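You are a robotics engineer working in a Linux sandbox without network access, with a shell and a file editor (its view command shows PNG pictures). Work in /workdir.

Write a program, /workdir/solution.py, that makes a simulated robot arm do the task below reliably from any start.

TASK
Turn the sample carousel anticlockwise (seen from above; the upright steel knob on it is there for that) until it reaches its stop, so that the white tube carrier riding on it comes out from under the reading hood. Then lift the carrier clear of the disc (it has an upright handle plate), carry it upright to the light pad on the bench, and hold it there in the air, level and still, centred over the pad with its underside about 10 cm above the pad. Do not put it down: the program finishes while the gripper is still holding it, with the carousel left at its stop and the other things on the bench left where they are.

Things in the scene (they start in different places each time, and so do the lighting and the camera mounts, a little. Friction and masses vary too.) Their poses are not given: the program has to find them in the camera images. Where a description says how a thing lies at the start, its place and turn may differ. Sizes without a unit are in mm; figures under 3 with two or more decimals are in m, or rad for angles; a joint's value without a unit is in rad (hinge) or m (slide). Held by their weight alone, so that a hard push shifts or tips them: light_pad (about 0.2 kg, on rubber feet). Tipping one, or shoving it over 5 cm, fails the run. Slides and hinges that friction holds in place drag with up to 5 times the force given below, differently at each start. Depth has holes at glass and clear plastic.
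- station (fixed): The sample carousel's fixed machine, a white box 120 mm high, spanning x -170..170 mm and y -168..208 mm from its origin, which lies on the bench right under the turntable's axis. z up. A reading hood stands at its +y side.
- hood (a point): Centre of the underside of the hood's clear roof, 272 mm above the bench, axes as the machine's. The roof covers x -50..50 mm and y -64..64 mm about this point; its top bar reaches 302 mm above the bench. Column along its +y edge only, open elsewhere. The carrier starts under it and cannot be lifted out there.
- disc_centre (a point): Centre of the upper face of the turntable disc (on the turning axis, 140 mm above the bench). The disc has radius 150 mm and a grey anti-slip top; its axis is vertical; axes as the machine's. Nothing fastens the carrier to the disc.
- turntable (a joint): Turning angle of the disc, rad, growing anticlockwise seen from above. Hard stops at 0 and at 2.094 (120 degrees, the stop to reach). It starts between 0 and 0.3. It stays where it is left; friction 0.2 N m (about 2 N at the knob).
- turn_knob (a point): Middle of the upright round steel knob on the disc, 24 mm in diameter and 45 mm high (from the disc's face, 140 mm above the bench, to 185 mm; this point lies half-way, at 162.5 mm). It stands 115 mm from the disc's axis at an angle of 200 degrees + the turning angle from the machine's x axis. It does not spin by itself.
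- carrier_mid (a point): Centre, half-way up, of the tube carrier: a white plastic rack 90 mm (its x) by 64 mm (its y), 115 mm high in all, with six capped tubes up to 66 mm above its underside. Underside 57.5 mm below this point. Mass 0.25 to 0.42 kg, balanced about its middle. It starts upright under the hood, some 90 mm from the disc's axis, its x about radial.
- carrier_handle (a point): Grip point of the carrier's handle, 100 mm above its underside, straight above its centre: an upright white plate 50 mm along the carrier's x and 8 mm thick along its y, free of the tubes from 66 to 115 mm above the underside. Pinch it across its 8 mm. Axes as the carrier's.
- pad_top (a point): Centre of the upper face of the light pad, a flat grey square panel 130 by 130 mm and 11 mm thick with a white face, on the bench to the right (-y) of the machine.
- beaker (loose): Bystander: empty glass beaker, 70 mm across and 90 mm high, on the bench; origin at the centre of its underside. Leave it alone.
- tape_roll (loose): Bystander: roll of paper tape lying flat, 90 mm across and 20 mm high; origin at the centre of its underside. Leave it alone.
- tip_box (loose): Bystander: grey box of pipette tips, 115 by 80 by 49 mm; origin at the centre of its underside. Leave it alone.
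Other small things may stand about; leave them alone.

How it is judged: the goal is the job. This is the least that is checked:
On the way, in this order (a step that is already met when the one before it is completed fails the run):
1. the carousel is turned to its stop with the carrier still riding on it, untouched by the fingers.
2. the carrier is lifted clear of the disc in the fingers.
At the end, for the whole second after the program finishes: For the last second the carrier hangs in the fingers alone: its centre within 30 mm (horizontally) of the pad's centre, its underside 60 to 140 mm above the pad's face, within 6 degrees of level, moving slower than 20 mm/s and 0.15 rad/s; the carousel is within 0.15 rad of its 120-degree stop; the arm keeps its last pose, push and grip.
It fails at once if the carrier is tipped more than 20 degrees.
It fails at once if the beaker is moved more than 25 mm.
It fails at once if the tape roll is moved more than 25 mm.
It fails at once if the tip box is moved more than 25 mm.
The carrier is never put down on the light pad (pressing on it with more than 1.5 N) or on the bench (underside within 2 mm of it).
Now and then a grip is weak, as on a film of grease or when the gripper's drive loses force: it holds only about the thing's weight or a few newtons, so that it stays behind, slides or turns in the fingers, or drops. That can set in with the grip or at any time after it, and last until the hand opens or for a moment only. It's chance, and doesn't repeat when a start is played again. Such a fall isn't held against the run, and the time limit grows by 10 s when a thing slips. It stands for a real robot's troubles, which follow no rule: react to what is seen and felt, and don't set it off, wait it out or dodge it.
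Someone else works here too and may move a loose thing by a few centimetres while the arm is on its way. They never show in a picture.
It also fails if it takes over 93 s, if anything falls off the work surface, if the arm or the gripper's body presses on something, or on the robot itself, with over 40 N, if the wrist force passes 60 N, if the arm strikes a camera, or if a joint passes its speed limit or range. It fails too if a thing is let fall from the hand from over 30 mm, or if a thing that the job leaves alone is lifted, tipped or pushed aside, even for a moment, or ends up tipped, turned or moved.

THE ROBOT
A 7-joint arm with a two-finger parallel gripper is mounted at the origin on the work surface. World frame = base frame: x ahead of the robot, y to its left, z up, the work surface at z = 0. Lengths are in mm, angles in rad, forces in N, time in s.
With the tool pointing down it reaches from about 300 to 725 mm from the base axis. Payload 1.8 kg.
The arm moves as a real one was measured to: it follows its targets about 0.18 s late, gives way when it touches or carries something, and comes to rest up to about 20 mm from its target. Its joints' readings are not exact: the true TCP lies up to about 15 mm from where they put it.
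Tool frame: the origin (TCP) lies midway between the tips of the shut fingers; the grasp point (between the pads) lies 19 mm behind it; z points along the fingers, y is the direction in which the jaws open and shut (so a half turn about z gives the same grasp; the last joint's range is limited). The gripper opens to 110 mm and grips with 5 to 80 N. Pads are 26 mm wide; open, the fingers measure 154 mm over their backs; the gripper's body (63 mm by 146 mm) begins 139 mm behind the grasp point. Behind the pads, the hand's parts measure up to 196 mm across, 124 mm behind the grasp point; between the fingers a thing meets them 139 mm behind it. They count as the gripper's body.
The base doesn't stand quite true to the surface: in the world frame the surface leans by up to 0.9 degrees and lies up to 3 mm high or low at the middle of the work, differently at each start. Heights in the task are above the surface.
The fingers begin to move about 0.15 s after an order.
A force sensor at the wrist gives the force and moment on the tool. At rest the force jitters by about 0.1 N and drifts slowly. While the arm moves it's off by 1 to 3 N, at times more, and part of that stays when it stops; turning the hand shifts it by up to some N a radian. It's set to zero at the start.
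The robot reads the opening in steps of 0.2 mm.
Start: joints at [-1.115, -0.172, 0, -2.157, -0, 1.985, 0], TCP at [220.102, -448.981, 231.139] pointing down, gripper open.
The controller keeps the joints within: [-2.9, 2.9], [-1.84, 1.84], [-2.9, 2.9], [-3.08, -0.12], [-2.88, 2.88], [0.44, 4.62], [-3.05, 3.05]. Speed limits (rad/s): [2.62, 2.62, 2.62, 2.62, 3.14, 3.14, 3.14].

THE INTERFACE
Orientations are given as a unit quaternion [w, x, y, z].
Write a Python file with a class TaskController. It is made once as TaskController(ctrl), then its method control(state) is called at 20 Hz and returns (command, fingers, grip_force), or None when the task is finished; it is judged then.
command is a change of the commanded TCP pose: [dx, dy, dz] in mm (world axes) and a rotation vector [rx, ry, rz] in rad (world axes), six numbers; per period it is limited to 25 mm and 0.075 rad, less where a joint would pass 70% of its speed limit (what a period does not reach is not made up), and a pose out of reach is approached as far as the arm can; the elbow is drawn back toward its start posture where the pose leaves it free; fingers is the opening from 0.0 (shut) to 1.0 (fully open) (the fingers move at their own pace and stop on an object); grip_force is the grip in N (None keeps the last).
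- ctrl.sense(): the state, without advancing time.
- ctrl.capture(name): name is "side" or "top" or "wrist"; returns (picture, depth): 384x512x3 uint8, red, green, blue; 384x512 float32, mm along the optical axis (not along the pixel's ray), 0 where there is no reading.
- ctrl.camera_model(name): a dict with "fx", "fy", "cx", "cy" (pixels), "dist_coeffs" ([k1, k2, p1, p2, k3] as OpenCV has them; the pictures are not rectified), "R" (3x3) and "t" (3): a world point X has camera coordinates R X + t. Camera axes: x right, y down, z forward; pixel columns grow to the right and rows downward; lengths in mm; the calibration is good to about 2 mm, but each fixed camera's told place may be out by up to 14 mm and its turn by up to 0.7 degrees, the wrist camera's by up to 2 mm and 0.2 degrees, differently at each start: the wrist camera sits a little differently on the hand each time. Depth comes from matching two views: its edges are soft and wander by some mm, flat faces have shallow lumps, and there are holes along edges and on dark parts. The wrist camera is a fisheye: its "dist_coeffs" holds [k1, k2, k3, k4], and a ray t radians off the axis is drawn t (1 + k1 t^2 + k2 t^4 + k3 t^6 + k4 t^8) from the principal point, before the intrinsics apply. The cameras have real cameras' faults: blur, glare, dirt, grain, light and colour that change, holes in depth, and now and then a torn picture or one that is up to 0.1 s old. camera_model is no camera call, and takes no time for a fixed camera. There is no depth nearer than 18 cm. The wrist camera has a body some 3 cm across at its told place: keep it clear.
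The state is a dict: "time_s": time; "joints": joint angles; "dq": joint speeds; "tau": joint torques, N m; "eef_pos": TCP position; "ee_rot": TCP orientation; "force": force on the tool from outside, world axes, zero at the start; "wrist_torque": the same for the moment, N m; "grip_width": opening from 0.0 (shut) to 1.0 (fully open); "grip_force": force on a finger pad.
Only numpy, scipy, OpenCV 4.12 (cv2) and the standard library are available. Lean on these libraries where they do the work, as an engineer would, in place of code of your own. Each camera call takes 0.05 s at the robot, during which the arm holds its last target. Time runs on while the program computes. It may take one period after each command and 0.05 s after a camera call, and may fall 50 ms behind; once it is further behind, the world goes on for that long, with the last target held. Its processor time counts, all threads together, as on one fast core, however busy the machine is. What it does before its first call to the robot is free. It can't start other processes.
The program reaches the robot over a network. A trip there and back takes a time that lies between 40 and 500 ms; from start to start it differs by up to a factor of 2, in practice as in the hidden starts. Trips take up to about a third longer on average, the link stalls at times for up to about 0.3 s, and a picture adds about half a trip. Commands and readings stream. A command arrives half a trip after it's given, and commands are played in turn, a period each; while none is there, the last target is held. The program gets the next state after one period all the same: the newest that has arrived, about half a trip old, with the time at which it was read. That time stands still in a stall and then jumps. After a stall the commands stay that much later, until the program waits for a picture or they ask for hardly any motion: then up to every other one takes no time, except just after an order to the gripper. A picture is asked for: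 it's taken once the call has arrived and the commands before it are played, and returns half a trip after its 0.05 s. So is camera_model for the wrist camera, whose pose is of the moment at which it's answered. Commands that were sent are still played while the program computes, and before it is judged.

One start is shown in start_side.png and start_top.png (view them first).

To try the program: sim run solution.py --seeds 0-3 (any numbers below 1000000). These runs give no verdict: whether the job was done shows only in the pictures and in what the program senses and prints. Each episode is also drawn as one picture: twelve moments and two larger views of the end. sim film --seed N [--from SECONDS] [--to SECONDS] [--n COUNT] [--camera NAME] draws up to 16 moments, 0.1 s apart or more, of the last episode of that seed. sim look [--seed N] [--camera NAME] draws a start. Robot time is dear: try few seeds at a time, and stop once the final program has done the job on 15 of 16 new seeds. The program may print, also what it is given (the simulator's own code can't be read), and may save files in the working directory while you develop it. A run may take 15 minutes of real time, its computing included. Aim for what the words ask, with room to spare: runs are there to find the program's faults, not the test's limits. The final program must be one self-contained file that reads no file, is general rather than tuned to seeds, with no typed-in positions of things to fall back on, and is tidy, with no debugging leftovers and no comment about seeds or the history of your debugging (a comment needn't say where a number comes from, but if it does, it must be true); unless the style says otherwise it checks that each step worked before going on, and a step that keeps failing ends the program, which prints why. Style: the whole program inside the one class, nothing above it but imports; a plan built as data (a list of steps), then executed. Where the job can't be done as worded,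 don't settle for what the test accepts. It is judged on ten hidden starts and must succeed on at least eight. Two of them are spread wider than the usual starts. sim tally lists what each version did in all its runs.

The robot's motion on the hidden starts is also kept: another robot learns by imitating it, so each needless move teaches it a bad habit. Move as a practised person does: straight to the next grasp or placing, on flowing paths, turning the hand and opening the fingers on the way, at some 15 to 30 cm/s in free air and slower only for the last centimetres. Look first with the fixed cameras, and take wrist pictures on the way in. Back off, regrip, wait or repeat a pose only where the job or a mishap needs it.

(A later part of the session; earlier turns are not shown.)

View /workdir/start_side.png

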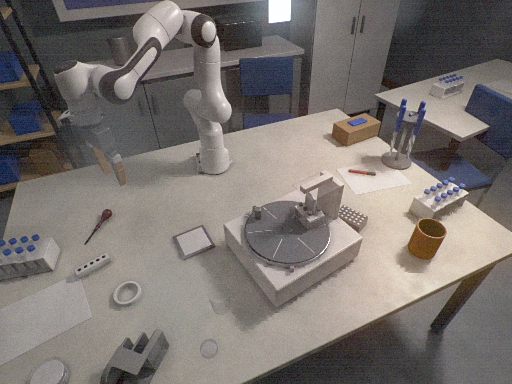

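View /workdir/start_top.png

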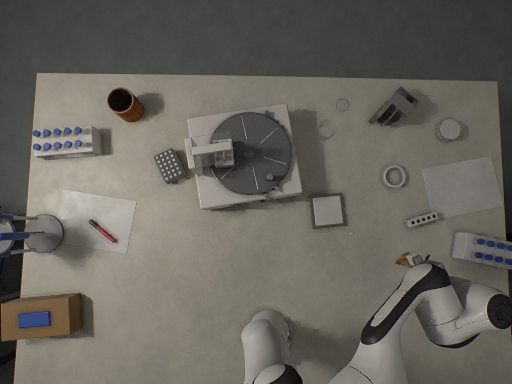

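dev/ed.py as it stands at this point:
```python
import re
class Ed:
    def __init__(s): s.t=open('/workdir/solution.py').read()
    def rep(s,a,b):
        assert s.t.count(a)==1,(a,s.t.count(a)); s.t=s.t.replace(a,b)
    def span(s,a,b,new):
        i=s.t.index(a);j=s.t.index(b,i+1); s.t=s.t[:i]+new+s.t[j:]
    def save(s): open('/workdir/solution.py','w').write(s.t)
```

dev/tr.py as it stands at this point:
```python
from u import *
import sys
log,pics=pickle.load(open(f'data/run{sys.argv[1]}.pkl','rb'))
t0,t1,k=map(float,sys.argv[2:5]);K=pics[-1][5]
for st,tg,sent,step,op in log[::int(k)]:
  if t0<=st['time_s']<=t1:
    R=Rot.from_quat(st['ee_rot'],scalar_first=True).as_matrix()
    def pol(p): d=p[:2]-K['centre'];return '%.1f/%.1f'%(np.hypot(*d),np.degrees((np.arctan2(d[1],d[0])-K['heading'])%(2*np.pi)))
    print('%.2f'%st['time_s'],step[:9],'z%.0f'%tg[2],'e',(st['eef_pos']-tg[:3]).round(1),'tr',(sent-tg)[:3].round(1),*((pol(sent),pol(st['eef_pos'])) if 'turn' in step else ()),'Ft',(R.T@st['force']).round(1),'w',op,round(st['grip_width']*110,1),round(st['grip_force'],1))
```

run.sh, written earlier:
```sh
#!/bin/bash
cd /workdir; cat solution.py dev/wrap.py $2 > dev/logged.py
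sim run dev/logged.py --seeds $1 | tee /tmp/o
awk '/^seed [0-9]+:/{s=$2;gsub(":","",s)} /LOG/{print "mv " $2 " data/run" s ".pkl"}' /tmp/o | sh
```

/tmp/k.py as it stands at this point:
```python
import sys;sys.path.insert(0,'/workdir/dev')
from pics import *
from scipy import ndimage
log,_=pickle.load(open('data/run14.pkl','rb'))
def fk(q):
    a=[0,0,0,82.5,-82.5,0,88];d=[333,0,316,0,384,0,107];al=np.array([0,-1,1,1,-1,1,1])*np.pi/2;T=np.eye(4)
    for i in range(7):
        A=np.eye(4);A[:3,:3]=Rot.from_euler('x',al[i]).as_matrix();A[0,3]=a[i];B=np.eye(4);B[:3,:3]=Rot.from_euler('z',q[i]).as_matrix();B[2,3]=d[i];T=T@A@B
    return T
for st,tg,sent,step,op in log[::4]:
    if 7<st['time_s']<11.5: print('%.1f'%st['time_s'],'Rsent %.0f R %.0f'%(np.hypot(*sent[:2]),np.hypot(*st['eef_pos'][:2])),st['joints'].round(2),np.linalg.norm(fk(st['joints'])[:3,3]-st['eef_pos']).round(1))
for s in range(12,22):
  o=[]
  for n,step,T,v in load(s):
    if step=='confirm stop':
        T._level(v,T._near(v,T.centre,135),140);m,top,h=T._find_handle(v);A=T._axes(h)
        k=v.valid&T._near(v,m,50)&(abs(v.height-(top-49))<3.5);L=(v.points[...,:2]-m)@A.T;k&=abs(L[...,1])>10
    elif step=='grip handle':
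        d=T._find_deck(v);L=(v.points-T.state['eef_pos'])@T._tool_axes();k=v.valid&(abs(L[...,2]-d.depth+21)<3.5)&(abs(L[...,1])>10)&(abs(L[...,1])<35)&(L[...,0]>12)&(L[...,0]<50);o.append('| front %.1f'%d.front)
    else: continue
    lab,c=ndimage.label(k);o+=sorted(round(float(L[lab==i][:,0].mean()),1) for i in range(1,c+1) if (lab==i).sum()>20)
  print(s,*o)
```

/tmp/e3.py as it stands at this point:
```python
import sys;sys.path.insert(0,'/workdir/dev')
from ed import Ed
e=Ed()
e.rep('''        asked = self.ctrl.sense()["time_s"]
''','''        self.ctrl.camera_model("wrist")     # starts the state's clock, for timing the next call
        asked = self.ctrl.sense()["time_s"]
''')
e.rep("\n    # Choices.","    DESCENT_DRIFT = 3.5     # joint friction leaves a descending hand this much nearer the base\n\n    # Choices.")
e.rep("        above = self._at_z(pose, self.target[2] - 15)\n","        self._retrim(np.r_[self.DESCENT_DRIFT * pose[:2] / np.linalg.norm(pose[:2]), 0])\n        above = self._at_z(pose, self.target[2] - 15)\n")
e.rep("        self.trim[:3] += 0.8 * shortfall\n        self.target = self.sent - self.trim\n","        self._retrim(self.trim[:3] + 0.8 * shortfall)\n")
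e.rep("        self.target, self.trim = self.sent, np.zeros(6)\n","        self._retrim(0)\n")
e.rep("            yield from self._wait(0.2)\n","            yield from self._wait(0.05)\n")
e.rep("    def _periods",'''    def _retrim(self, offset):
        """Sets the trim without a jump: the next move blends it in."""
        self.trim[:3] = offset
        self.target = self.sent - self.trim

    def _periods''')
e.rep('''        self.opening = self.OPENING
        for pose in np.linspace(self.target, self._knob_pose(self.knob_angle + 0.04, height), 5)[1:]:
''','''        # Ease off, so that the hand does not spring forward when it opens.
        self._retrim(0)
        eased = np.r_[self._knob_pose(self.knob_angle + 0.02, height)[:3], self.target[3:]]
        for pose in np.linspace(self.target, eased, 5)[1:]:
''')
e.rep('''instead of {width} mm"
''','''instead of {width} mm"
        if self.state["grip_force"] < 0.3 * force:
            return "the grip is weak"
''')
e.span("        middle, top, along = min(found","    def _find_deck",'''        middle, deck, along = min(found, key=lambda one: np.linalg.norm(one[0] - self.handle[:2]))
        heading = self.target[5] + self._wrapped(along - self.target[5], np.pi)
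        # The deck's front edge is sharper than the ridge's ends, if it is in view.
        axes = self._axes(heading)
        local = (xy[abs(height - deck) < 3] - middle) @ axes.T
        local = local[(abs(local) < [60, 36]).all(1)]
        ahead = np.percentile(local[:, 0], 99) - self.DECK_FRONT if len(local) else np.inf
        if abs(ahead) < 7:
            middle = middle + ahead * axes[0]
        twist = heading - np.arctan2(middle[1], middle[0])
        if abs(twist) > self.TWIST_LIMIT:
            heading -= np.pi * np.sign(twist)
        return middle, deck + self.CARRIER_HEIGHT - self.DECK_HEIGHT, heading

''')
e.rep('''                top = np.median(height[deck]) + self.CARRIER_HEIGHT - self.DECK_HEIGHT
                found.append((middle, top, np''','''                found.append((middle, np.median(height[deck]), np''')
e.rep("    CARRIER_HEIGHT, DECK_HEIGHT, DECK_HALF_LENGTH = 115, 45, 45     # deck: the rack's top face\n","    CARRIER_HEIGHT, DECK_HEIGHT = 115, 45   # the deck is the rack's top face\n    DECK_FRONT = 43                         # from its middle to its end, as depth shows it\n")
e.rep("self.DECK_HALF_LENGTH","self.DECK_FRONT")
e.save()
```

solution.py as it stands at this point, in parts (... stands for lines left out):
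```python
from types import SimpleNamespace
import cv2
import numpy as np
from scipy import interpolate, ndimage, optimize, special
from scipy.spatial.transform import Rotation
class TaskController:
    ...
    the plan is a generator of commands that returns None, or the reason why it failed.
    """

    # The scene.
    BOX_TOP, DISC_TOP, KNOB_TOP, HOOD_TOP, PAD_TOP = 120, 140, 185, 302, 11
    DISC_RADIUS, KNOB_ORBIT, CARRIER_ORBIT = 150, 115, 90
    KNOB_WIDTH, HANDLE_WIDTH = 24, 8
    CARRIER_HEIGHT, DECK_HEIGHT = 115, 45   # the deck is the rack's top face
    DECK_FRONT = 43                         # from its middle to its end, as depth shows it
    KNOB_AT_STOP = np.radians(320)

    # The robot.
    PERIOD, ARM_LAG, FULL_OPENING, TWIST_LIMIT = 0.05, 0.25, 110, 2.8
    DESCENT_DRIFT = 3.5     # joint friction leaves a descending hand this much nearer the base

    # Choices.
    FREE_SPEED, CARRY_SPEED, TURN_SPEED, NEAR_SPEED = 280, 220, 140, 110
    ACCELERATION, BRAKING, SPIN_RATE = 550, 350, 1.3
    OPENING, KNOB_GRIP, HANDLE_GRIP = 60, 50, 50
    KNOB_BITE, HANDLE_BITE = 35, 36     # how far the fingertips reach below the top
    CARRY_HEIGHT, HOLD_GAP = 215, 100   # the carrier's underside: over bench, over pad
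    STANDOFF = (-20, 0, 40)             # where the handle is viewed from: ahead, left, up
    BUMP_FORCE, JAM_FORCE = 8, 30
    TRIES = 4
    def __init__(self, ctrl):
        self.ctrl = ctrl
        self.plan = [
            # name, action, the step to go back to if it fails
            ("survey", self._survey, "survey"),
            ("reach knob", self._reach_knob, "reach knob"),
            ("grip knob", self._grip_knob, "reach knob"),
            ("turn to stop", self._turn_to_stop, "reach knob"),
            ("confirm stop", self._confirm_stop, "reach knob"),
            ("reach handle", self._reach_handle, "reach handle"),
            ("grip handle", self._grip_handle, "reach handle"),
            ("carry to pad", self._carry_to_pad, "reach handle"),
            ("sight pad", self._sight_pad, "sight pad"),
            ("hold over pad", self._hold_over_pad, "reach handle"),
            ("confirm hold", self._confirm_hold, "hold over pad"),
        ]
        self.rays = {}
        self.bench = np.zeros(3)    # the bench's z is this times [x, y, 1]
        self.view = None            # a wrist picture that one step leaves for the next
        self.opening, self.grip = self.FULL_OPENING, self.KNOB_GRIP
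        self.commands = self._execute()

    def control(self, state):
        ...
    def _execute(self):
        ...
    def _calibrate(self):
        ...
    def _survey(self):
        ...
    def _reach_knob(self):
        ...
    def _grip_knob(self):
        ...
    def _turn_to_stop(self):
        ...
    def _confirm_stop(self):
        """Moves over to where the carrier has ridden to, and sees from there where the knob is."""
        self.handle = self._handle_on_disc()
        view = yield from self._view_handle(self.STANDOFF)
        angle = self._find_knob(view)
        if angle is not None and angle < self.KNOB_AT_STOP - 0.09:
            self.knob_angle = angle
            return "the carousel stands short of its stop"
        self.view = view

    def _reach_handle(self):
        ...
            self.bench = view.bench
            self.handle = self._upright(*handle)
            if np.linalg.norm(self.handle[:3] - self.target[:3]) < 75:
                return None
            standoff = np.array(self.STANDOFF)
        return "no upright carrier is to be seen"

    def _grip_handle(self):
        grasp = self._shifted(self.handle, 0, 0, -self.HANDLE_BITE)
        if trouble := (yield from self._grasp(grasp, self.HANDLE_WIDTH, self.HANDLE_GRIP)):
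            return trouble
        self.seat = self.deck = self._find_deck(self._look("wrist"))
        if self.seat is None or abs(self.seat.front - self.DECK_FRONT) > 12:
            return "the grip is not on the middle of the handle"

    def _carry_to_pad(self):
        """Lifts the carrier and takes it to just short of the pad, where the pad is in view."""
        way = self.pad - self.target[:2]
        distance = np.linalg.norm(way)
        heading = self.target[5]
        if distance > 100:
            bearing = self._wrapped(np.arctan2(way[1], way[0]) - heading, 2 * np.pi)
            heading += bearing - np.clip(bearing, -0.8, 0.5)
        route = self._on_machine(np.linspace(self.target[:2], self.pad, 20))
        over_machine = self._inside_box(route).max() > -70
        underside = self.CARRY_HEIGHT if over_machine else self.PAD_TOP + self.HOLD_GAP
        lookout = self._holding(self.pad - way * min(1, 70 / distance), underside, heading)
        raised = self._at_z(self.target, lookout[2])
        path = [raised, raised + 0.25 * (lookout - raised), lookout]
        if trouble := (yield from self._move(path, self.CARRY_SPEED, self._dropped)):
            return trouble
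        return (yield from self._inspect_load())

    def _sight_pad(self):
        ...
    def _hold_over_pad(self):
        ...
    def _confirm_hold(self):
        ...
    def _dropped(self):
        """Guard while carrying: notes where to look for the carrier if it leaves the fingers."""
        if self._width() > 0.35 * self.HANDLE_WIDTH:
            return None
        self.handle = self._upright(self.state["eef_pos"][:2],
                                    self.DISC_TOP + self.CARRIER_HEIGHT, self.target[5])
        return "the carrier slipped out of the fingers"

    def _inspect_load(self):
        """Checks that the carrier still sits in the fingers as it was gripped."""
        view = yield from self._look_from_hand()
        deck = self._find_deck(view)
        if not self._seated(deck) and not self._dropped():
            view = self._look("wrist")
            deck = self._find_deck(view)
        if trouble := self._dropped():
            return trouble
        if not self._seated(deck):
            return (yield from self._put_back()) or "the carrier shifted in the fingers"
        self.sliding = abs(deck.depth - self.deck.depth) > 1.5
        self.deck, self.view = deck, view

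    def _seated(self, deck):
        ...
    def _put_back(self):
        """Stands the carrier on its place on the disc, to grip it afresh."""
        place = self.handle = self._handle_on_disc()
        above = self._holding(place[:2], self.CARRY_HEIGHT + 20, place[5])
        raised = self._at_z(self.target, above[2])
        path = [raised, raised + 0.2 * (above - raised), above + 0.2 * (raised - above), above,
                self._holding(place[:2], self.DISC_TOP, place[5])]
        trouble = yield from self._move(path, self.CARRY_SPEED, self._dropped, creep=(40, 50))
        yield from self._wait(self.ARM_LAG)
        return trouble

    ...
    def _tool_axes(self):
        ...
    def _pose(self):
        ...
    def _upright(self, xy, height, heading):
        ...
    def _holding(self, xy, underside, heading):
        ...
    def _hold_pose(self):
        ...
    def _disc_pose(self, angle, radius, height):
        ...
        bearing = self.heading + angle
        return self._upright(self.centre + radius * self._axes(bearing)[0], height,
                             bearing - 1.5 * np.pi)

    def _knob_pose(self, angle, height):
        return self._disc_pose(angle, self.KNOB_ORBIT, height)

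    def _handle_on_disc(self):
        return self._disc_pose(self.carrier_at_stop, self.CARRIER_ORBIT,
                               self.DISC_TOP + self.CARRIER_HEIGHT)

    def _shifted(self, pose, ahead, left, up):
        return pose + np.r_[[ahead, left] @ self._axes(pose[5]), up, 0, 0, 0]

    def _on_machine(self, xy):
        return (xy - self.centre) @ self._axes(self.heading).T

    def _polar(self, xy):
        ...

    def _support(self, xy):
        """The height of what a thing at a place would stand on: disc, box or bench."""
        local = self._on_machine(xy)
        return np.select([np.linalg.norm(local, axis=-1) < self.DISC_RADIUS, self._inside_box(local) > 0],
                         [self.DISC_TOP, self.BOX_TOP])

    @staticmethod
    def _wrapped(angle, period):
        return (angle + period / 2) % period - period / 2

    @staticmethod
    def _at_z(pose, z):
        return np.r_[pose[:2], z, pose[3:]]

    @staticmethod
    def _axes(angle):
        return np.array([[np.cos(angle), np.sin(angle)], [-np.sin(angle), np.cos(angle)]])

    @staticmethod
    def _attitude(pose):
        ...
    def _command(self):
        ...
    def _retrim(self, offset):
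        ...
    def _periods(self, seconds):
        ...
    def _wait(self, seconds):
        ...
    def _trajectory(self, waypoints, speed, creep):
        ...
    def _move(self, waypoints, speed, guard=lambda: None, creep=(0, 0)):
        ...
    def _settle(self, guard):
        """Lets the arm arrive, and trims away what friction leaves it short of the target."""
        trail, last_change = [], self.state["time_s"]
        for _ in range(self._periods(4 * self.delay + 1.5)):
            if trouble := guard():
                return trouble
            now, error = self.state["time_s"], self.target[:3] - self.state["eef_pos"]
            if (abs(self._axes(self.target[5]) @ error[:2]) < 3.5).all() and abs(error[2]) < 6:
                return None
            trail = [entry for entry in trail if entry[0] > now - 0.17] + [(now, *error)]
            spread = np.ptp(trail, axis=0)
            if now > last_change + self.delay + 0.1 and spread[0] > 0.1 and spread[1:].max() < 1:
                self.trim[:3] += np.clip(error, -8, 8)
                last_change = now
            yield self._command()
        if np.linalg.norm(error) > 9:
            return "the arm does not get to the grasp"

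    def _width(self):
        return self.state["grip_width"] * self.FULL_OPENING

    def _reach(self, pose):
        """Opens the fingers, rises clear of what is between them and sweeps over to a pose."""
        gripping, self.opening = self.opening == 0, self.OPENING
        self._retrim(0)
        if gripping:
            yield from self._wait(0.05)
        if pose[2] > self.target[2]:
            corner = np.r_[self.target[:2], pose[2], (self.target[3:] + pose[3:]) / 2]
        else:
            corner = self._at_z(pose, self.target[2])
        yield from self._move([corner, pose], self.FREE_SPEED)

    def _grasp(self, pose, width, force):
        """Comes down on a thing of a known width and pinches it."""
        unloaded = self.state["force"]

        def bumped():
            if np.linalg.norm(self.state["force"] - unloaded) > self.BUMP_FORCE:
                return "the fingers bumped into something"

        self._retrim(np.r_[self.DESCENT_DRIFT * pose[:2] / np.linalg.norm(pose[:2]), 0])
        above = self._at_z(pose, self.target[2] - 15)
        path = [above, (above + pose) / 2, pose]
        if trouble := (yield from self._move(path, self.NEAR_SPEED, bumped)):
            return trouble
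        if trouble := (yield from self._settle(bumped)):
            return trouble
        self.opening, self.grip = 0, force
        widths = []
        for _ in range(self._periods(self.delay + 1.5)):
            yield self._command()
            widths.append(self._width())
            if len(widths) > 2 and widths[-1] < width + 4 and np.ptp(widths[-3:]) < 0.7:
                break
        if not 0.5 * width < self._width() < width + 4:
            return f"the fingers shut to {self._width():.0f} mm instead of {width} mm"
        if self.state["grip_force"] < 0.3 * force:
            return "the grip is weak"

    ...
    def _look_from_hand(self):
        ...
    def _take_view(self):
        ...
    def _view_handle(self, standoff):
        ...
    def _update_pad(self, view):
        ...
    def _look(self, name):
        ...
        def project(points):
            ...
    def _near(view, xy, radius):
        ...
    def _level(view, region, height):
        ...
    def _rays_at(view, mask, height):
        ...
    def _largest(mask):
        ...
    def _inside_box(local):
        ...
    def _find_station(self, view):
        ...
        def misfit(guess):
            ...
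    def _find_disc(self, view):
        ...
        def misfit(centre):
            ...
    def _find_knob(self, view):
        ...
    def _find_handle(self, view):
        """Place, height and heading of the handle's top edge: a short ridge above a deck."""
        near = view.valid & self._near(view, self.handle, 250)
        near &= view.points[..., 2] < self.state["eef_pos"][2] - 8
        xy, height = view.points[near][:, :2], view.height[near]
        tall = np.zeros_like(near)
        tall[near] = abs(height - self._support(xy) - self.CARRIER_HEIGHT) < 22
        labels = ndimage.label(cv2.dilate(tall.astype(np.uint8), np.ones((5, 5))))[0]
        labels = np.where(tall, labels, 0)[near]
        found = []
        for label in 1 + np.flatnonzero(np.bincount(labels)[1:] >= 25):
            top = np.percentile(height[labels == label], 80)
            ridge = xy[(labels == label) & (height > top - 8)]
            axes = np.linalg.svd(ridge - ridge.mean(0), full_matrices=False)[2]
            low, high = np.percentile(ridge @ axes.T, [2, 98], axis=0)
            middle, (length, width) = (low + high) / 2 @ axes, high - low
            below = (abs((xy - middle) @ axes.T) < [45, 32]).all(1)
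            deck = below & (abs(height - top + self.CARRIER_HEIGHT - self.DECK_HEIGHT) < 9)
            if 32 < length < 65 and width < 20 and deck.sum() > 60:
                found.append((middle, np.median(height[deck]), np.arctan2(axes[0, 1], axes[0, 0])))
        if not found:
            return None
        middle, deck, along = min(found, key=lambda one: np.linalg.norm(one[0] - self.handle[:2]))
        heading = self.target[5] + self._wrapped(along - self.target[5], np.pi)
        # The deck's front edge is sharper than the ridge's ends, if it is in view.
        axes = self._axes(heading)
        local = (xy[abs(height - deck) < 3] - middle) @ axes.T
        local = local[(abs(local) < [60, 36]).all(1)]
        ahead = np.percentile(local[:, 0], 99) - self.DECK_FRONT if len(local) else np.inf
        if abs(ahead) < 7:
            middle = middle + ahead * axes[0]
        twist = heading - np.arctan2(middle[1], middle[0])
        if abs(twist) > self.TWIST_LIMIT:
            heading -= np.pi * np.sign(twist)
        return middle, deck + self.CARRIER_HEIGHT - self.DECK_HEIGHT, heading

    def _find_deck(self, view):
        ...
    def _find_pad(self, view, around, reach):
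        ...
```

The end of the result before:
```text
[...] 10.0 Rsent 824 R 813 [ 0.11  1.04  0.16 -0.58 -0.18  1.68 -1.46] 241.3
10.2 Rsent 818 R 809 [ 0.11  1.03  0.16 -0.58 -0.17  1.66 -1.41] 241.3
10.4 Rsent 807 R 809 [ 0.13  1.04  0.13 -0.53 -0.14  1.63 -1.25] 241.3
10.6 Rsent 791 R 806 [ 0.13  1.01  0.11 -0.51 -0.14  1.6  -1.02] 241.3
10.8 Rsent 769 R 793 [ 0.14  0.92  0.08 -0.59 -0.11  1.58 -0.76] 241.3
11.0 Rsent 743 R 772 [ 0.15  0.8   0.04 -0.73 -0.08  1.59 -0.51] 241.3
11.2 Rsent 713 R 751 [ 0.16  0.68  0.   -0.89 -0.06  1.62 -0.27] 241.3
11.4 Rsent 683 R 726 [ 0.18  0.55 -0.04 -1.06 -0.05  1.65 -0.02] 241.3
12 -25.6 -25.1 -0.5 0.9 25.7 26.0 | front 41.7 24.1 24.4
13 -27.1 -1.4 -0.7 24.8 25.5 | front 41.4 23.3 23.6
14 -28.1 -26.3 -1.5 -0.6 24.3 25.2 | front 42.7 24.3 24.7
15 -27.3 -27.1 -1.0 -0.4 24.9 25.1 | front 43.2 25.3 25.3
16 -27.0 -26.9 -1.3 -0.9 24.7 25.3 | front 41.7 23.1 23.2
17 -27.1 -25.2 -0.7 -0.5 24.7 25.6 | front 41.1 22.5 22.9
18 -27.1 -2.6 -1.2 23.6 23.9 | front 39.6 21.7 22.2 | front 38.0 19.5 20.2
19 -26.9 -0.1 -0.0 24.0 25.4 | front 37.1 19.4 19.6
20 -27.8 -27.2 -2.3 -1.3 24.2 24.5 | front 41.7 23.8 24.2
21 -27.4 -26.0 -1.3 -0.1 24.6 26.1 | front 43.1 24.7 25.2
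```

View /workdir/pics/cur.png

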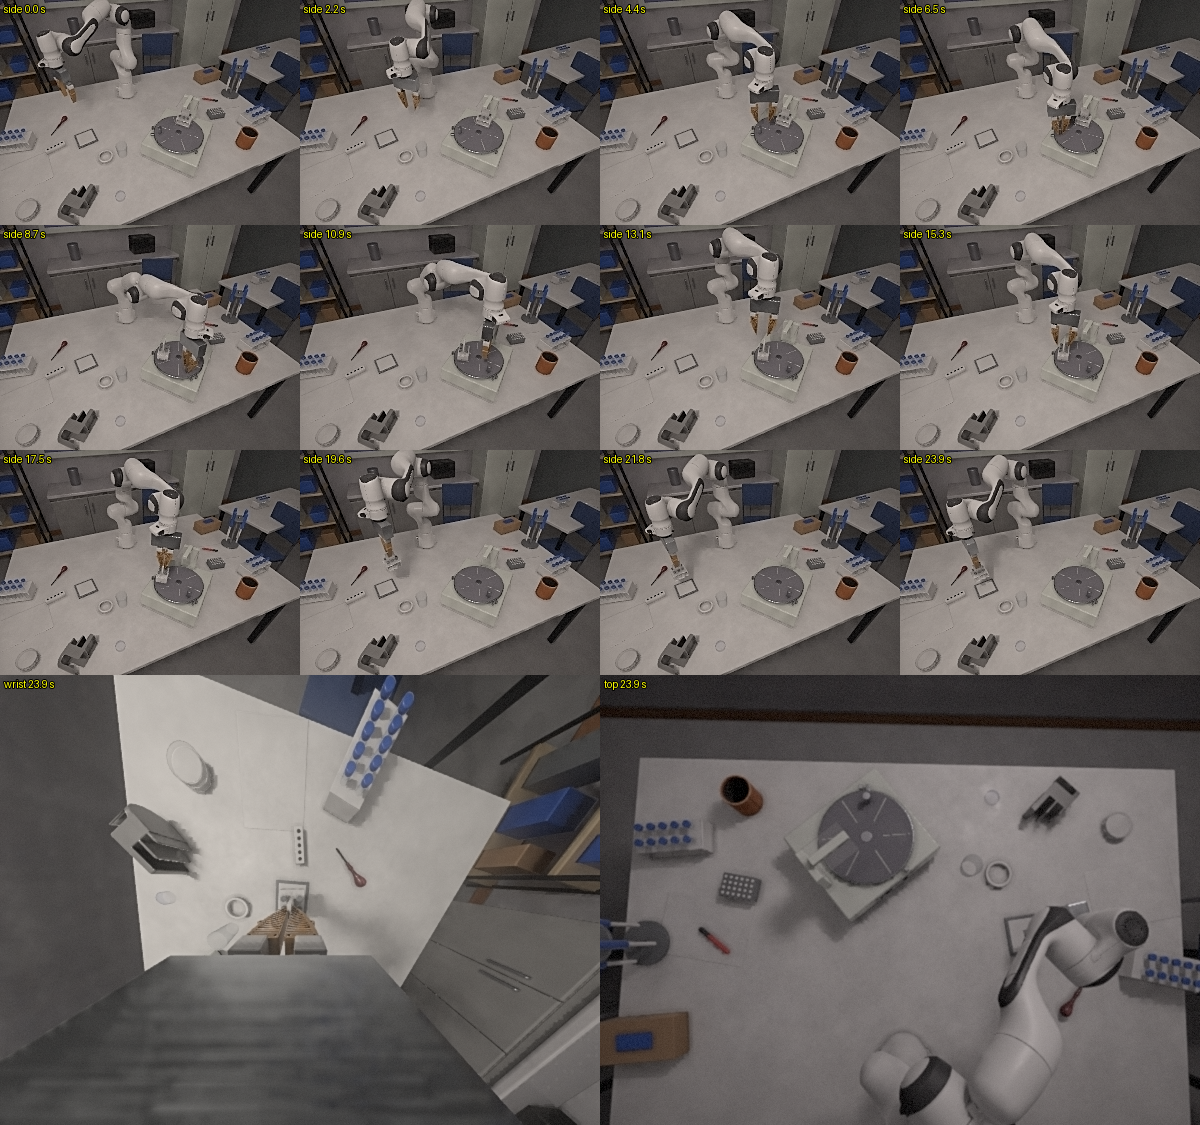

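```bash
cd /workdir; cat > /tmp/e4.py <<'E'
import sys;sys.path.insert(0,'/workdir/dev')
from ed import Ed
e=Ed()
e.rep("    CARRIER_HEIGHT, DECK_HEIGHT = 115, 45   # the deck is the rack's top face\n    DECK_FRONT = 43                         # from its middle to its end, as depth shows it\n","    CARRIER_HEIGHT, DECK_HEIGHT, DECK_HALF_LENGTH = 115, 45, 45     # deck: the rack's top face\n")
e.t=e.t.replace("self.DECK_FRONT","self.DECK_HALF_LENGTH")
e.rep("    DESCENT_DRIFT =","    SHOULDER_HEIGHT, WRIST_OFFSET, HAND_LENGTH = 333, 88, 348\n    EASY_STRETCH = 700      # from shoulder to wrist, with the elbow still bent\n    DESCENT_DRIFT =")
e.rep('''    @staticmethod
    def _attitude(pose):
        return Rotation.from_rotvec([pose[3], pose[4], 0]) * Rotation.from_euler("z", pose[5])
''','''    def _attitude(self, pose):
        """The tool's turn for a pose; where the arm would overstretch, the hand leans outward."""
        radius = np.linalg.norm(pose[:2])
        stretch = np.hypot(radius - self.WRIST_OFFSET,
                           pose[2] + self.HAND_LENGTH - self.SHOULDER_HEIGHT)
        outward = max(0, stretch - self.EASY_STRETCH) / self.HAND_LENGTH
        lean = pose[3:5] + outward * np.array([pose[1], -pose[0]]) / radius
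        return Rotation.from_rotvec([*lean, 0]) * Rotation.from_euler("z", pose[5])
''')
e.rep("        self._retrim(np.r_[self.DESCENT",'''        # An error larger than friction explains is motion that the controller cut short.
        error = self.sent[:3] - self.state["eef_pos"]
        self.sent[:3] -= error - np.clip(error, -11, 11)
        self._retrim(np.r_[self.DESCENT''')
e.rep("np.clip(error, -8, 8)","np.clip(error, -12, 12)")
e.rep('''        if self.state["grip_force"] < 0.3 * force:
''','''        if self._weak():
''')
e.rep("    def _reach(self",'''    def _weak(self):
        return self.state["grip_force"] < 0.5 * self.grip

    def _reach(self''')
e.rep('''middle of the handle"
''','''middle of the handle"
        if self._weak():
            return "the grip is weak"
        self.last_firm = self.state["time_s"]
''')
e.rep('''        path = [raised, raised + 0.25 * (lookout - raised), lookout]
        if trouble := (yield from self._move(path, self.CARRY_SPEED, self._dropped)):
            return trouble
''','''        path = [raised, raised + 0.25 * (lookout - raised), lookout]
        if trouble := (yield from self._move(path, self.CARRY_SPEED, self._lift_failed)):
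            return self._dropped() or (yield from self._put_back()) or trouble
''')
e.rep("    def _inspect_load",'''    def _lift_failed(self):
        """Guard that also calls off the lift if the grip stays weak while over the disc."""
        if not self._weak():
            self.last_firm = self.state["time_s"]
        elif (self.state["time_s"] > self.last_firm + 0.17
              and self._support(self.state["eef_pos"][:2]) == self.DISC_TOP):
            return "the grip went weak"
        return self._dropped()

    def _inspect_load''')
e.rep('''        if not self._seated(deck):
            return (yield''','''        if not self._seated(deck):
            self.deck = deck or self.deck
            return (yield''')
e.rep('''        raised = self._at_z(self.target, above[2])
''','''        if self._support(self.state["eef_pos"][:2]) == self.DISC_TOP:
            above[2] = self.target[2]
        raised = self._at_z(self.target, above[2])
''')
e.save()
E
python3 /tmp/e4.py
cat > dev/fault.py <<'E'
def _fault(s,o):
    d=s.__dict__.setdefault('_f',{'on':False,'done':set(),'n':0,'step':''})
    d['n']=d['n']+1 if d['step']==s.step else 0;d['step']=s.step
    if o[1]>0: d['on']=False
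    todo=[f for f in FAULTS if f not in d['done']]
    if todo and not d['on'] and todo[0]==(s.step,d['n']): d['on']=True;d['done'].add(todo[0]);print('FAULT',todo[0],s.state['time_s'])
    return (o[0],o[1],5) if d['on'] else o
FAULTS=[('turn to stop',15),('carry to pad',8),('carry to pad',40)]
E
F='LOG|drawn|_find_(stat|pad|disc)|printed'; dev/run.sh 14-14 | grep -vE "$F"; python3 dev/tr.py 14 7 11 4;  dev/run.sh 11-11 dev/fault.py | grep -vE "$F"; python3 dev/tr.py 11 5.5 11 4
```

```text
seed 14: ran (21.04 s, 0.08 s of it while the program computed)
  peaks (forces smoothed over 0.04 s; joint_speed as a share of its limit): {'wrist_N': 12.31, 'joint_speed': 0.39}
      _find_knob 3.6400134165583036
      _find_knob 3.6821116768802833
      _find_knob 5.570650076822386
      _find_handle [654.53   40.885 254.238  -0.565]
      _find_deck [30.139 40.455 -0.002]
      _find_deck [30.066 40.428 -0.001]
      _find_deck [30.104 40.354 -0.003]
    Done: the carousel is at its stop and the carrier is held over the pad.
    survey 0.1 | reach knob 0.3 | grip knob 4.1 | turn to stop 6.0 | confirm stop 9.1 | reach handle 12.2 | grip handle 12.2 | carry to pad 14.2 | sight pad 17.7 | hold over pad 17.7 | confirm hold 19.5 delay 0.33 end [ 399.447 -429.126  193.292] [-0.047 -0.019 -2.528] 50.000095171877135
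1 run
7.00 turn to s z160 e [-45.8 -22.8  -4.1] tr [3.5 0.  0. ] 116.9/273.1 111.9/245.8 Ft [-0.9 -0.7  0.7] w 0 20.4 50.0
7.19 turn to s z160 e [-38.1 -33.3  -3.5] tr [3.5 0.  0. ] 117.4/286.8 112.4/260.1 Ft [-0.9  1.6 -2.3] w 0 20.4 50.0
7.40 turn to s z159 e [-29.9 -43.3  -2.6] tr [3.5 0.  0. ] 117.8/300.4 113.0/273.0 Ft [-1.1  4.3 -1.2] w 0 20.4 50.3
7.59 turn to s z159 e [-20.7 -53.2  -1.4] tr [3.5 0.  0. ] 118.1/313.6 113.9/284.4 Ft [-2.6  4.3 -0.8] w 0 20.9 51.0
7.79 turn to s z158 e [ -8.4 -51.7  -0.4] tr [3.5 0.  0. ] 118.4/323.0 115.2/296.7 Ft [-3.1  6.6 -1.8] w 0 21.7 51.7
8.00 turn to s z158 e [  0.2 -41.3   0.1] tr [3.5 0.  0. ] 118.4/327.7 116.4/307.4 Ft [-2.4  9.2 -0.3] w 0 22.1 52.0
8.20 turn to s z157 e [  5.1 -31.    0.2] tr [3.5 0.  0. ] 118.6/331.7 117.7/316.5 Ft [-3.4  9.7  0.5] w 0 22.4 52.5
8.39 turn to s z157 e [  7.1 -28.4   0.4] tr [3.5 0.  0. ] 119.4/335.6 118.4/321.7 Ft [-4.6  8.5  0.2] w 0 22.4 52.3
8.60 turn to s z157 e [  8.6 -31.8   0.4] tr [3.5 0.  0. ] 120.6/339.5 118.8/324.1 Ft [-5.9  6.9 -1.6] w 0 22.6 52.4
8.79 turn to s z157 e [ 10.  -39.8   0.5] tr [3.5 0.  0. ] 122.4/343.3 119.0/324.1 Ft [-7.9  4.3 -4. ] w 0 22.6 52.5
8.99 turn to s z158 e [  4.8 -11.8   0.5] tr [0. 0. 0.] 115.8/330.2 119.0/324.2 Ft [-10.    3.8  -3.9] w 0 22.6 52.2
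9.20 confirm s z158 e [ 4.2 -2.4  0. ] tr [0. 0. 0.] Ft [-7.   4.7 -3.8] w 60 22.6 52.2
9.40 confirm s z165 e [ 4.1 -2.7 -7. ] tr [0. 0. 0.] Ft [-0.6  1.4 -1.5] w 60 24.1 5.9
9.60 confirm s z184 e [  5.   -1.6 -26.8] tr [0. 0. 0.] Ft [ 0.4 -0.2 -0.4] w 60 59.0 0.0
9.80 confirm s z210 e [ 10.8   1.4 -51. ] tr [0. 0. 0.] Ft [0.1 0.  1. ] w 60 60.0 0.0
10.00 confirm s z235 e [ 22.2   5.8 -57.8] tr [0. 0. 0.] Ft [-0.6  0.4  1.2] w 60 60.0 0.0
10.19 confirm s z256 e [ 31.7  10.9 -50.4] tr [0. 0. 0.] Ft [ 0.6 -0.6  1.3] w 60 60.0 0.0
10.40 confirm s z273 e [ 39.7  14.6 -38.7] tr [0. 0. 0.] Ft [-0.4  0.5 -0.6] w 60 60.0 0.0
10.60 confirm s z286 e [ 48.3  17.7 -31.6] tr [0. 0. 0.] Ft [-0.1  0.8 -0.3] w 60 60.0 0.0
10.80 confirm s z295 e [ 56.   20.5 -25.3] tr [0. 0. 0.] Ft [1.3 1.2 0. ] w 60 60.0 0.0
11.00 confirm s z300 e [ 57.2  20.6 -18. ] tr [0. 0. 0.] Ft [ 1.4 -0.8 -0.4] w 60 60.0 0.0
seed 11: ran (31.94 s, 0.08 s of it while the program computed)
  peaks (forces smoothed over 0.04 s; joint_speed as a share of its limit): {'wrist_N': 16.35, 'joint_speed': 0.51}
      _find_knob 3.5016920256784028
      _find_knob 3.541168433498438
    FAULT ('turn to stop', 15) 6.525
    'turn to stop' failed: the knob slipped out of the fingers. Going on from 'reach knob'.
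      _find_knob 3.8830075950320424
      _find_knob 5.58725280908071
      _find_handle [461.318  51.719 254.091  -1.741]
      _find_deck [33.392 43.255  0.006]
    FAULT ('carry to pad', 8) 18.875
    'carry to pad' failed: the grip went weak. Going on from 'reach handle'.
      _find_handle [451.135  41.128 254.147  -1.782]
      _find_deck [33.417 46.556  0.019]
    FAULT ('carry to pad', 40) 27.15
      _find_deck [33.717 46.483  0.016]
      _find_deck [33.6   46.492  0.017]
    Done: the carousel is at its stop and the carrier is held over the pad.
    survey 0.1 | reach knob 0.4 | grip knob 4.0 | turn to stop 5.8 | reach knob 6.9 | grip knob 8.8 | turn to stop 10.6 | confirm stop 13.4 | reach handle 16.5 | grip handle 16.5 | carry to pad 18.5 | reach handle 21.4 | grip handle 23.1 | carry to pad 25.2 | sight pad 28.5 | hold over pad 28.5 | confirm hold 30.4 delay 0.33 end [ 442.61  -453.892  195.322] [-0.405  0.072 -3.389] 4.99921090900898
1 run
5.63 grip knob z151 e [-1.1  0.8  0.7] tr [3.5 0.5 0. ] Ft [ 0.2  0.2 -0.1] w 0 34.1 0.0
5.83 turn to s z151 e [0.8 1.  1.1] tr [3.5 0.5 0. ] 111.8/202.5 114.5/202.7 Ft [ 0.1 -0.2  1.1] w 0 20.2 50.0
6.03 turn to s z151 e [ 3.9 12.1  0.9] tr [3.5 0.5 0. ] 111.4/208.4 114.5/202.7 Ft [ 0.1 -0.3  1.1] w 0 20.2 50.0
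6.23 turn to s z152 e [ 7.  37.6  0.3] tr [3.5 0.5 0. ] 111.0/221.7 114.4/202.7 Ft [-2.8 -0.3  1.4] w 0 20.2 50.0
6.43 turn to s z152 e [ 3.  60.8 -0.5] tr [3.5 0.5 0. ] 111.0/236.1 114.0/205.0 Ft [-5.6  7.1 -5. ] w 0 20.2 50.0
6.63 turn to s z153 e [-11.5  63.7  -1.3] tr [3.5 0.5 0. ] 111.2/250.5 114.1/217.0 Ft [-7.7  7.5 -5.2] w 0 20.2 50.1
6.83 turn to s z154 e [-24.   61.5  -1.8] tr [3.5 0.5 0. ] 111.6/264.8 111.4/229.9 Ft [-5.1 -3.   0.4] w 0 19.2 3.9
7.03 reach kno z156 e [-20.1  19.8  -3. ] tr [0. 0. 0.] Ft [ 0.5  0.5 -0.2] w 60 0.5 0.0
7.23 reach kno z171 e [ -9.9  -0.3 -18.6] tr [0. 0. 0.] Ft [1.  0.4 0.1] w 60 23.1 0.0
7.43 reach kno z200 e [ -0.2 -10.1 -45.8] tr [0. 0. 0.] Ft [-0.3  0.5  0.6] w 60 59.2 0.0
7.62 reach kno z222 e [ 13.2 -29.6 -55.7] tr [0. 0. 0.] Ft [-0.1  0.4  1. ] w 60 60.0 0.0
7.83 reach kno z230 e [ 20.4 -39.3 -33.5] tr [0. 0. 0.] Ft [ 0.5 -0.6 -1.3] w 60 60.0 0.0
8.03 reach kno z232 e [ 18.3 -32.6 -12.9] tr [0. 0. 0.] Ft [ 0.4  0.8 -0.5] w 60 60.0 0.0
8.23 reach kno z232 e [ 12.5 -14.9  -2.7] tr [0. 0. 0.] Ft [-0.1  0.2 -0.8] w 60 60.0 0.0
8.43 reach kno z232 e [ 8.7 -6.3 -2.7] tr [0. 0. 0.] Ft [-0.3  0.6 -0.1] w 60 60.0 0.0
8.84 grip knob z231 e [10.5 -5.9 -3.6] tr [3.5 0.2 0. ] Ft [ 0.   0.2 -0.1] w 60 60.0 0.0
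9.03 grip knob z220 e [ 8.7 -7.7  7.1] tr [3.5 0.2 0. ] Ft [ 0.3  0.2 -0.2] w 60 60.0 0.0
9.24 grip knob z199 e [ 5.5 -8.  26.3] tr [3.5 0.2 0. ] Ft [ 0.5 -0.  -0.7] w 60 60.0 0.0
9.43 grip knob z177 e [ 2.  -5.8 38.5] tr [3.5 0.2 0. ] Ft [-0.4  0.1 -0.5] w 60 60.0 0.0
9.63 grip knob z158 e [ 0.8 -3.9 37.6] tr [3.5 0.2 0. ] Ft [-0.5  0.3 -0. ] w 60 60.0 0.0
9.84 grip knob z151 e [ 0.5 -3.  21.5] tr [3.5 0.2 0. ] Ft [ 0.5  0.4 -0.2] w 60 60.0 0.0
10.04 grip knob z151 e [-0.2 -2.3  4.7] tr [3.5 0.2 0. ] Ft [-0.2  0.2  0.2] w 0 60.0 0.0
10.24 grip knob z151 e [-0.5 -1.7 -0.5] tr [3.5 0.2 0. ] Ft [ 0.1 -0.1  0. ] w 0 60.0 0.0
10.43 grip knob z151 e [-0.3 -1.2 -0.4] tr [3.5 0.2 0. ] Ft [ 0.1 -0.4  0.8] w 0 24.6 1.3
10.64 turn to s z151 e [ 0.7 -0.3 -0.4] tr [3.5 0.2 0. ] 111.5/222.8 114.3/223.0 Ft [ 1.   2.9 -2.5] w 0 20.4 50.0
10.84 turn to s z151 e [-0.2 11.2 -0.7] tr [3.5 0.2 0. ] 111.2/228.7 114.4/223.0 Ft [ 0.8  1.9 -1.3] w 0 20.4 50.0
```

```bash
cd /workdir; cat > /tmp/e5.py <<'E'
import sys;sys.path.insert(0,'/workdir/dev')
from ed import Ed
e=Ed()
e.rep("place = self.handle = self._handle_on_disc()","place = self.handle = self.home")
e.rep("        self.handle = self._handle_on_disc()\n","""        self.handle = self.home = self._disc_pose(self.carrier_at_stop, self.CARRIER_ORBIT,
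                                                  self.DISC_TOP + self.CARRIER_HEIGHT)
""")
e.span("    def _handle_on_disc","    def _shifted","")
e.rep("    def _grip_handle(self):\n","""    def _grip_handle(self):
        if self._support(self.handle[:2]) == self.DISC_TOP:
            self.home = self.handle
""")
e.save()
E
python3 /tmp/e5.py
for v in "a carry\ to\ pad 45" "b hold\ over\ pad 26"; do eval set -- $v; cat > dev/fault_$1.py <<E
def _fault(s,o):
    d=s.__dict__.setdefault('_f',{'n':0})
    d['n']+=s.step=='$2'
    return (o[0],.11,5) if $3<=d['n']<$3+5 and s.step=='$2' else o
E
done
cat > dev/fault_c.py <<'E'
_n=[0]
def _s(s,d):
    _n[0]+=1
    return _Base._seated(s,d) and _n[0] not in(3,4)
TaskController._seated=_s
E
F='LOG|drawn|_find_(stat|knob|disc)|printed'; dev/run.sh 2-2 dev/fault_a.py | grep -vE "$F"; dev/run.sh 5-5 dev/fault_b.py | grep -vE "$F"; dev/run.sh 3-3 dev/fault_c.py | grep -vE "$F"
```

```text
seed 2: ran (32.02 s, 0.1 s of it while the program computed)
  peaks (forces smoothed over 0.04 s; joint_speed as a share of its limit): {'wrist_N': 13.05, 'joint_speed': 0.47}; upsets: ['light_pad was moved 19 mm at 28.6 s']
      _find_pad [ 410.985 -424.07 ]
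      _find_handle [562.16   83.963 254.056  -1.626]
      _find_deck [32.289 43.154  0.015]
    'carry to pad' failed: the carrier slipped out of the fingers. Going on from 'reach handle'.
      _find_handle None
      _find_handle None
      _find_handle [ 461.832 -208.883  114.391   -1.792]
      _find_handle [ 464.935 -201.166  114.028   -1.757]
      _find_deck [34.222 42.818  0.012]
      _find_deck [34.339 42.866  0.01 ]
      _find_pad [ 396.439 -446.464]
      _find_deck [34.345 42.941  0.02 ]
      _find_pad [ 410.189 -457.714]
    'confirm hold' failed: the carrier is 20 mm from its place. Going on from 'hold over pad'.
      _find_deck [34.305 42.846  0.013]
      _find_pad [ 408.939 -458.964]
    Done: the carousel is at its stop and the carrier is held over the pad.
    survey 0.1 | reach knob 0.4 | grip knob 4.0 | turn to stop 5.8 | confirm stop 8.6 | reach handle 11.8 | grip handle 11.8 | carry to pad 13.8 | reach handle 16.6 | grip handle 23.2 | carry to pad 25.2 | sight pad 27.7 | hold over pad 27.7 | confirm hold 29.3 | hold over pad 29.3 | confirm hold 30.4 delay 0.34 end [ 410.025 -457.952  191.821] [-0.342 -0.161 -3.673] 49.99001621552452
1 run
seed 5: ran (43.68 s, 0.17 s of it while the program computed)
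  peaks (forces smoothed over 0.04 s; joint_speed as a share of its limit): {'wrist_N': 10.33, 'joint_speed': 0.43}
      _find_pad [ 449.759 -331.343]
      _find_handle [517.939 -15.855 253.797  -1.103]
      _find_deck [33.174 41.342  0.018]
      _find_deck [33.324 41.401  0.01 ]
      _find_pad [ 453.975 -357.107]
      _find_deck None
    'hold over pad' failed: the carrier slipped out of the fingers. Going on from 'reach handle'.
      _find_handle None
      _find_handle None
      _find_handle None
      _find_handle None
    'reach handle' failed: no upright carrier is to be seen. Going on from 'reach handle'.
      _find_handle None
      _find_handle None
      _find_handle None
      _find_handle None
    'reach handle' failed: no upright carrier is to be seen. Going on from 'reach handle'.
      _find_handle None
      _find_handle None
      _find_handle None
      _find_handle None
    'reach handle' failed: no upright carrier is to be seen. Going on from 'reach handle'.
      _find_handle None
      _find_handle None
      _find_handle None
      _find_handle None
    Giving up, 'reach handle' failed 4 times: no upright carrier is to be seen.
    survey 0.1 | reach knob 0.5 | grip knob 3.8 | turn to stop 5.5 | confirm stop 8.5 | reach handle 11.5 | grip handle 11.5 | carry to pad 13.5 | sight pad 16.2 | hold over pad 16.2 | reach handle 18.1 | reach handle 23.9 | reach handle 29.9 | reach handle 35.9 delay 0.33 end [ 393.701 -243.556  373.047] [ 0.457 -0.284  0.109] 0.0
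1 run
seed 3: ran (30.17 s, 0.09 s of it while the program computed)
  peaks (forces smoothed over 0.04 s; joint_speed as a share of its limit): {'wrist_N': 12.76, 'joint_speed': 0.46}; upsets: ['light_pad was moved 25 mm at 1.6 s']
      _find_pad [ 480.735 -241.719]
      _find_handle [506.537  -4.675 254.526  -1.36 ]
      _find_deck [33.055 41.608  0.021]
      _find_deck [33.069 41.578  0.031]
      _find_pad [ 469.67  -232.781]
      _find_deck [32.998 41.509  0.018]
      _find_deck [33.131 41.751  0.022]
    'hold over pad' failed: the carrier shifted in the fingers. Going on from 'reach handle'.
      _find_handle [503.4    -7.43  254.365  -1.34 ]
      _find_deck [33.091 43.211  0.016]
      _find_deck [35.609 42.877  0.014]
      _find_pad [ 470.92  -231.531]
      _find_deck [35.568 42.984  0.016]
      _find_pad [ 467.17  -230.281]
    Done: the carousel is at its stop and the carrier is held over the pad.
    survey 0.1 | reach knob 0.3 | grip knob 3.6 | turn to stop 5.3 | confirm stop 8.3 | reach handle 11.4 | grip handle 11.4 | carry to pad 13.4 | sight pad 15.6 | hold over pad 15.6 | reach handle 21.1 | grip handle 22.6 | carry to pad 24.6 | sight pad 26.8 | hold over pad 26.8 | confirm hold 28.6 delay 0.33 end [ 470.767 -229.322  194.23 ] [ 0.138  0.002 -3.632] 49.99932048138362
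1 run
```

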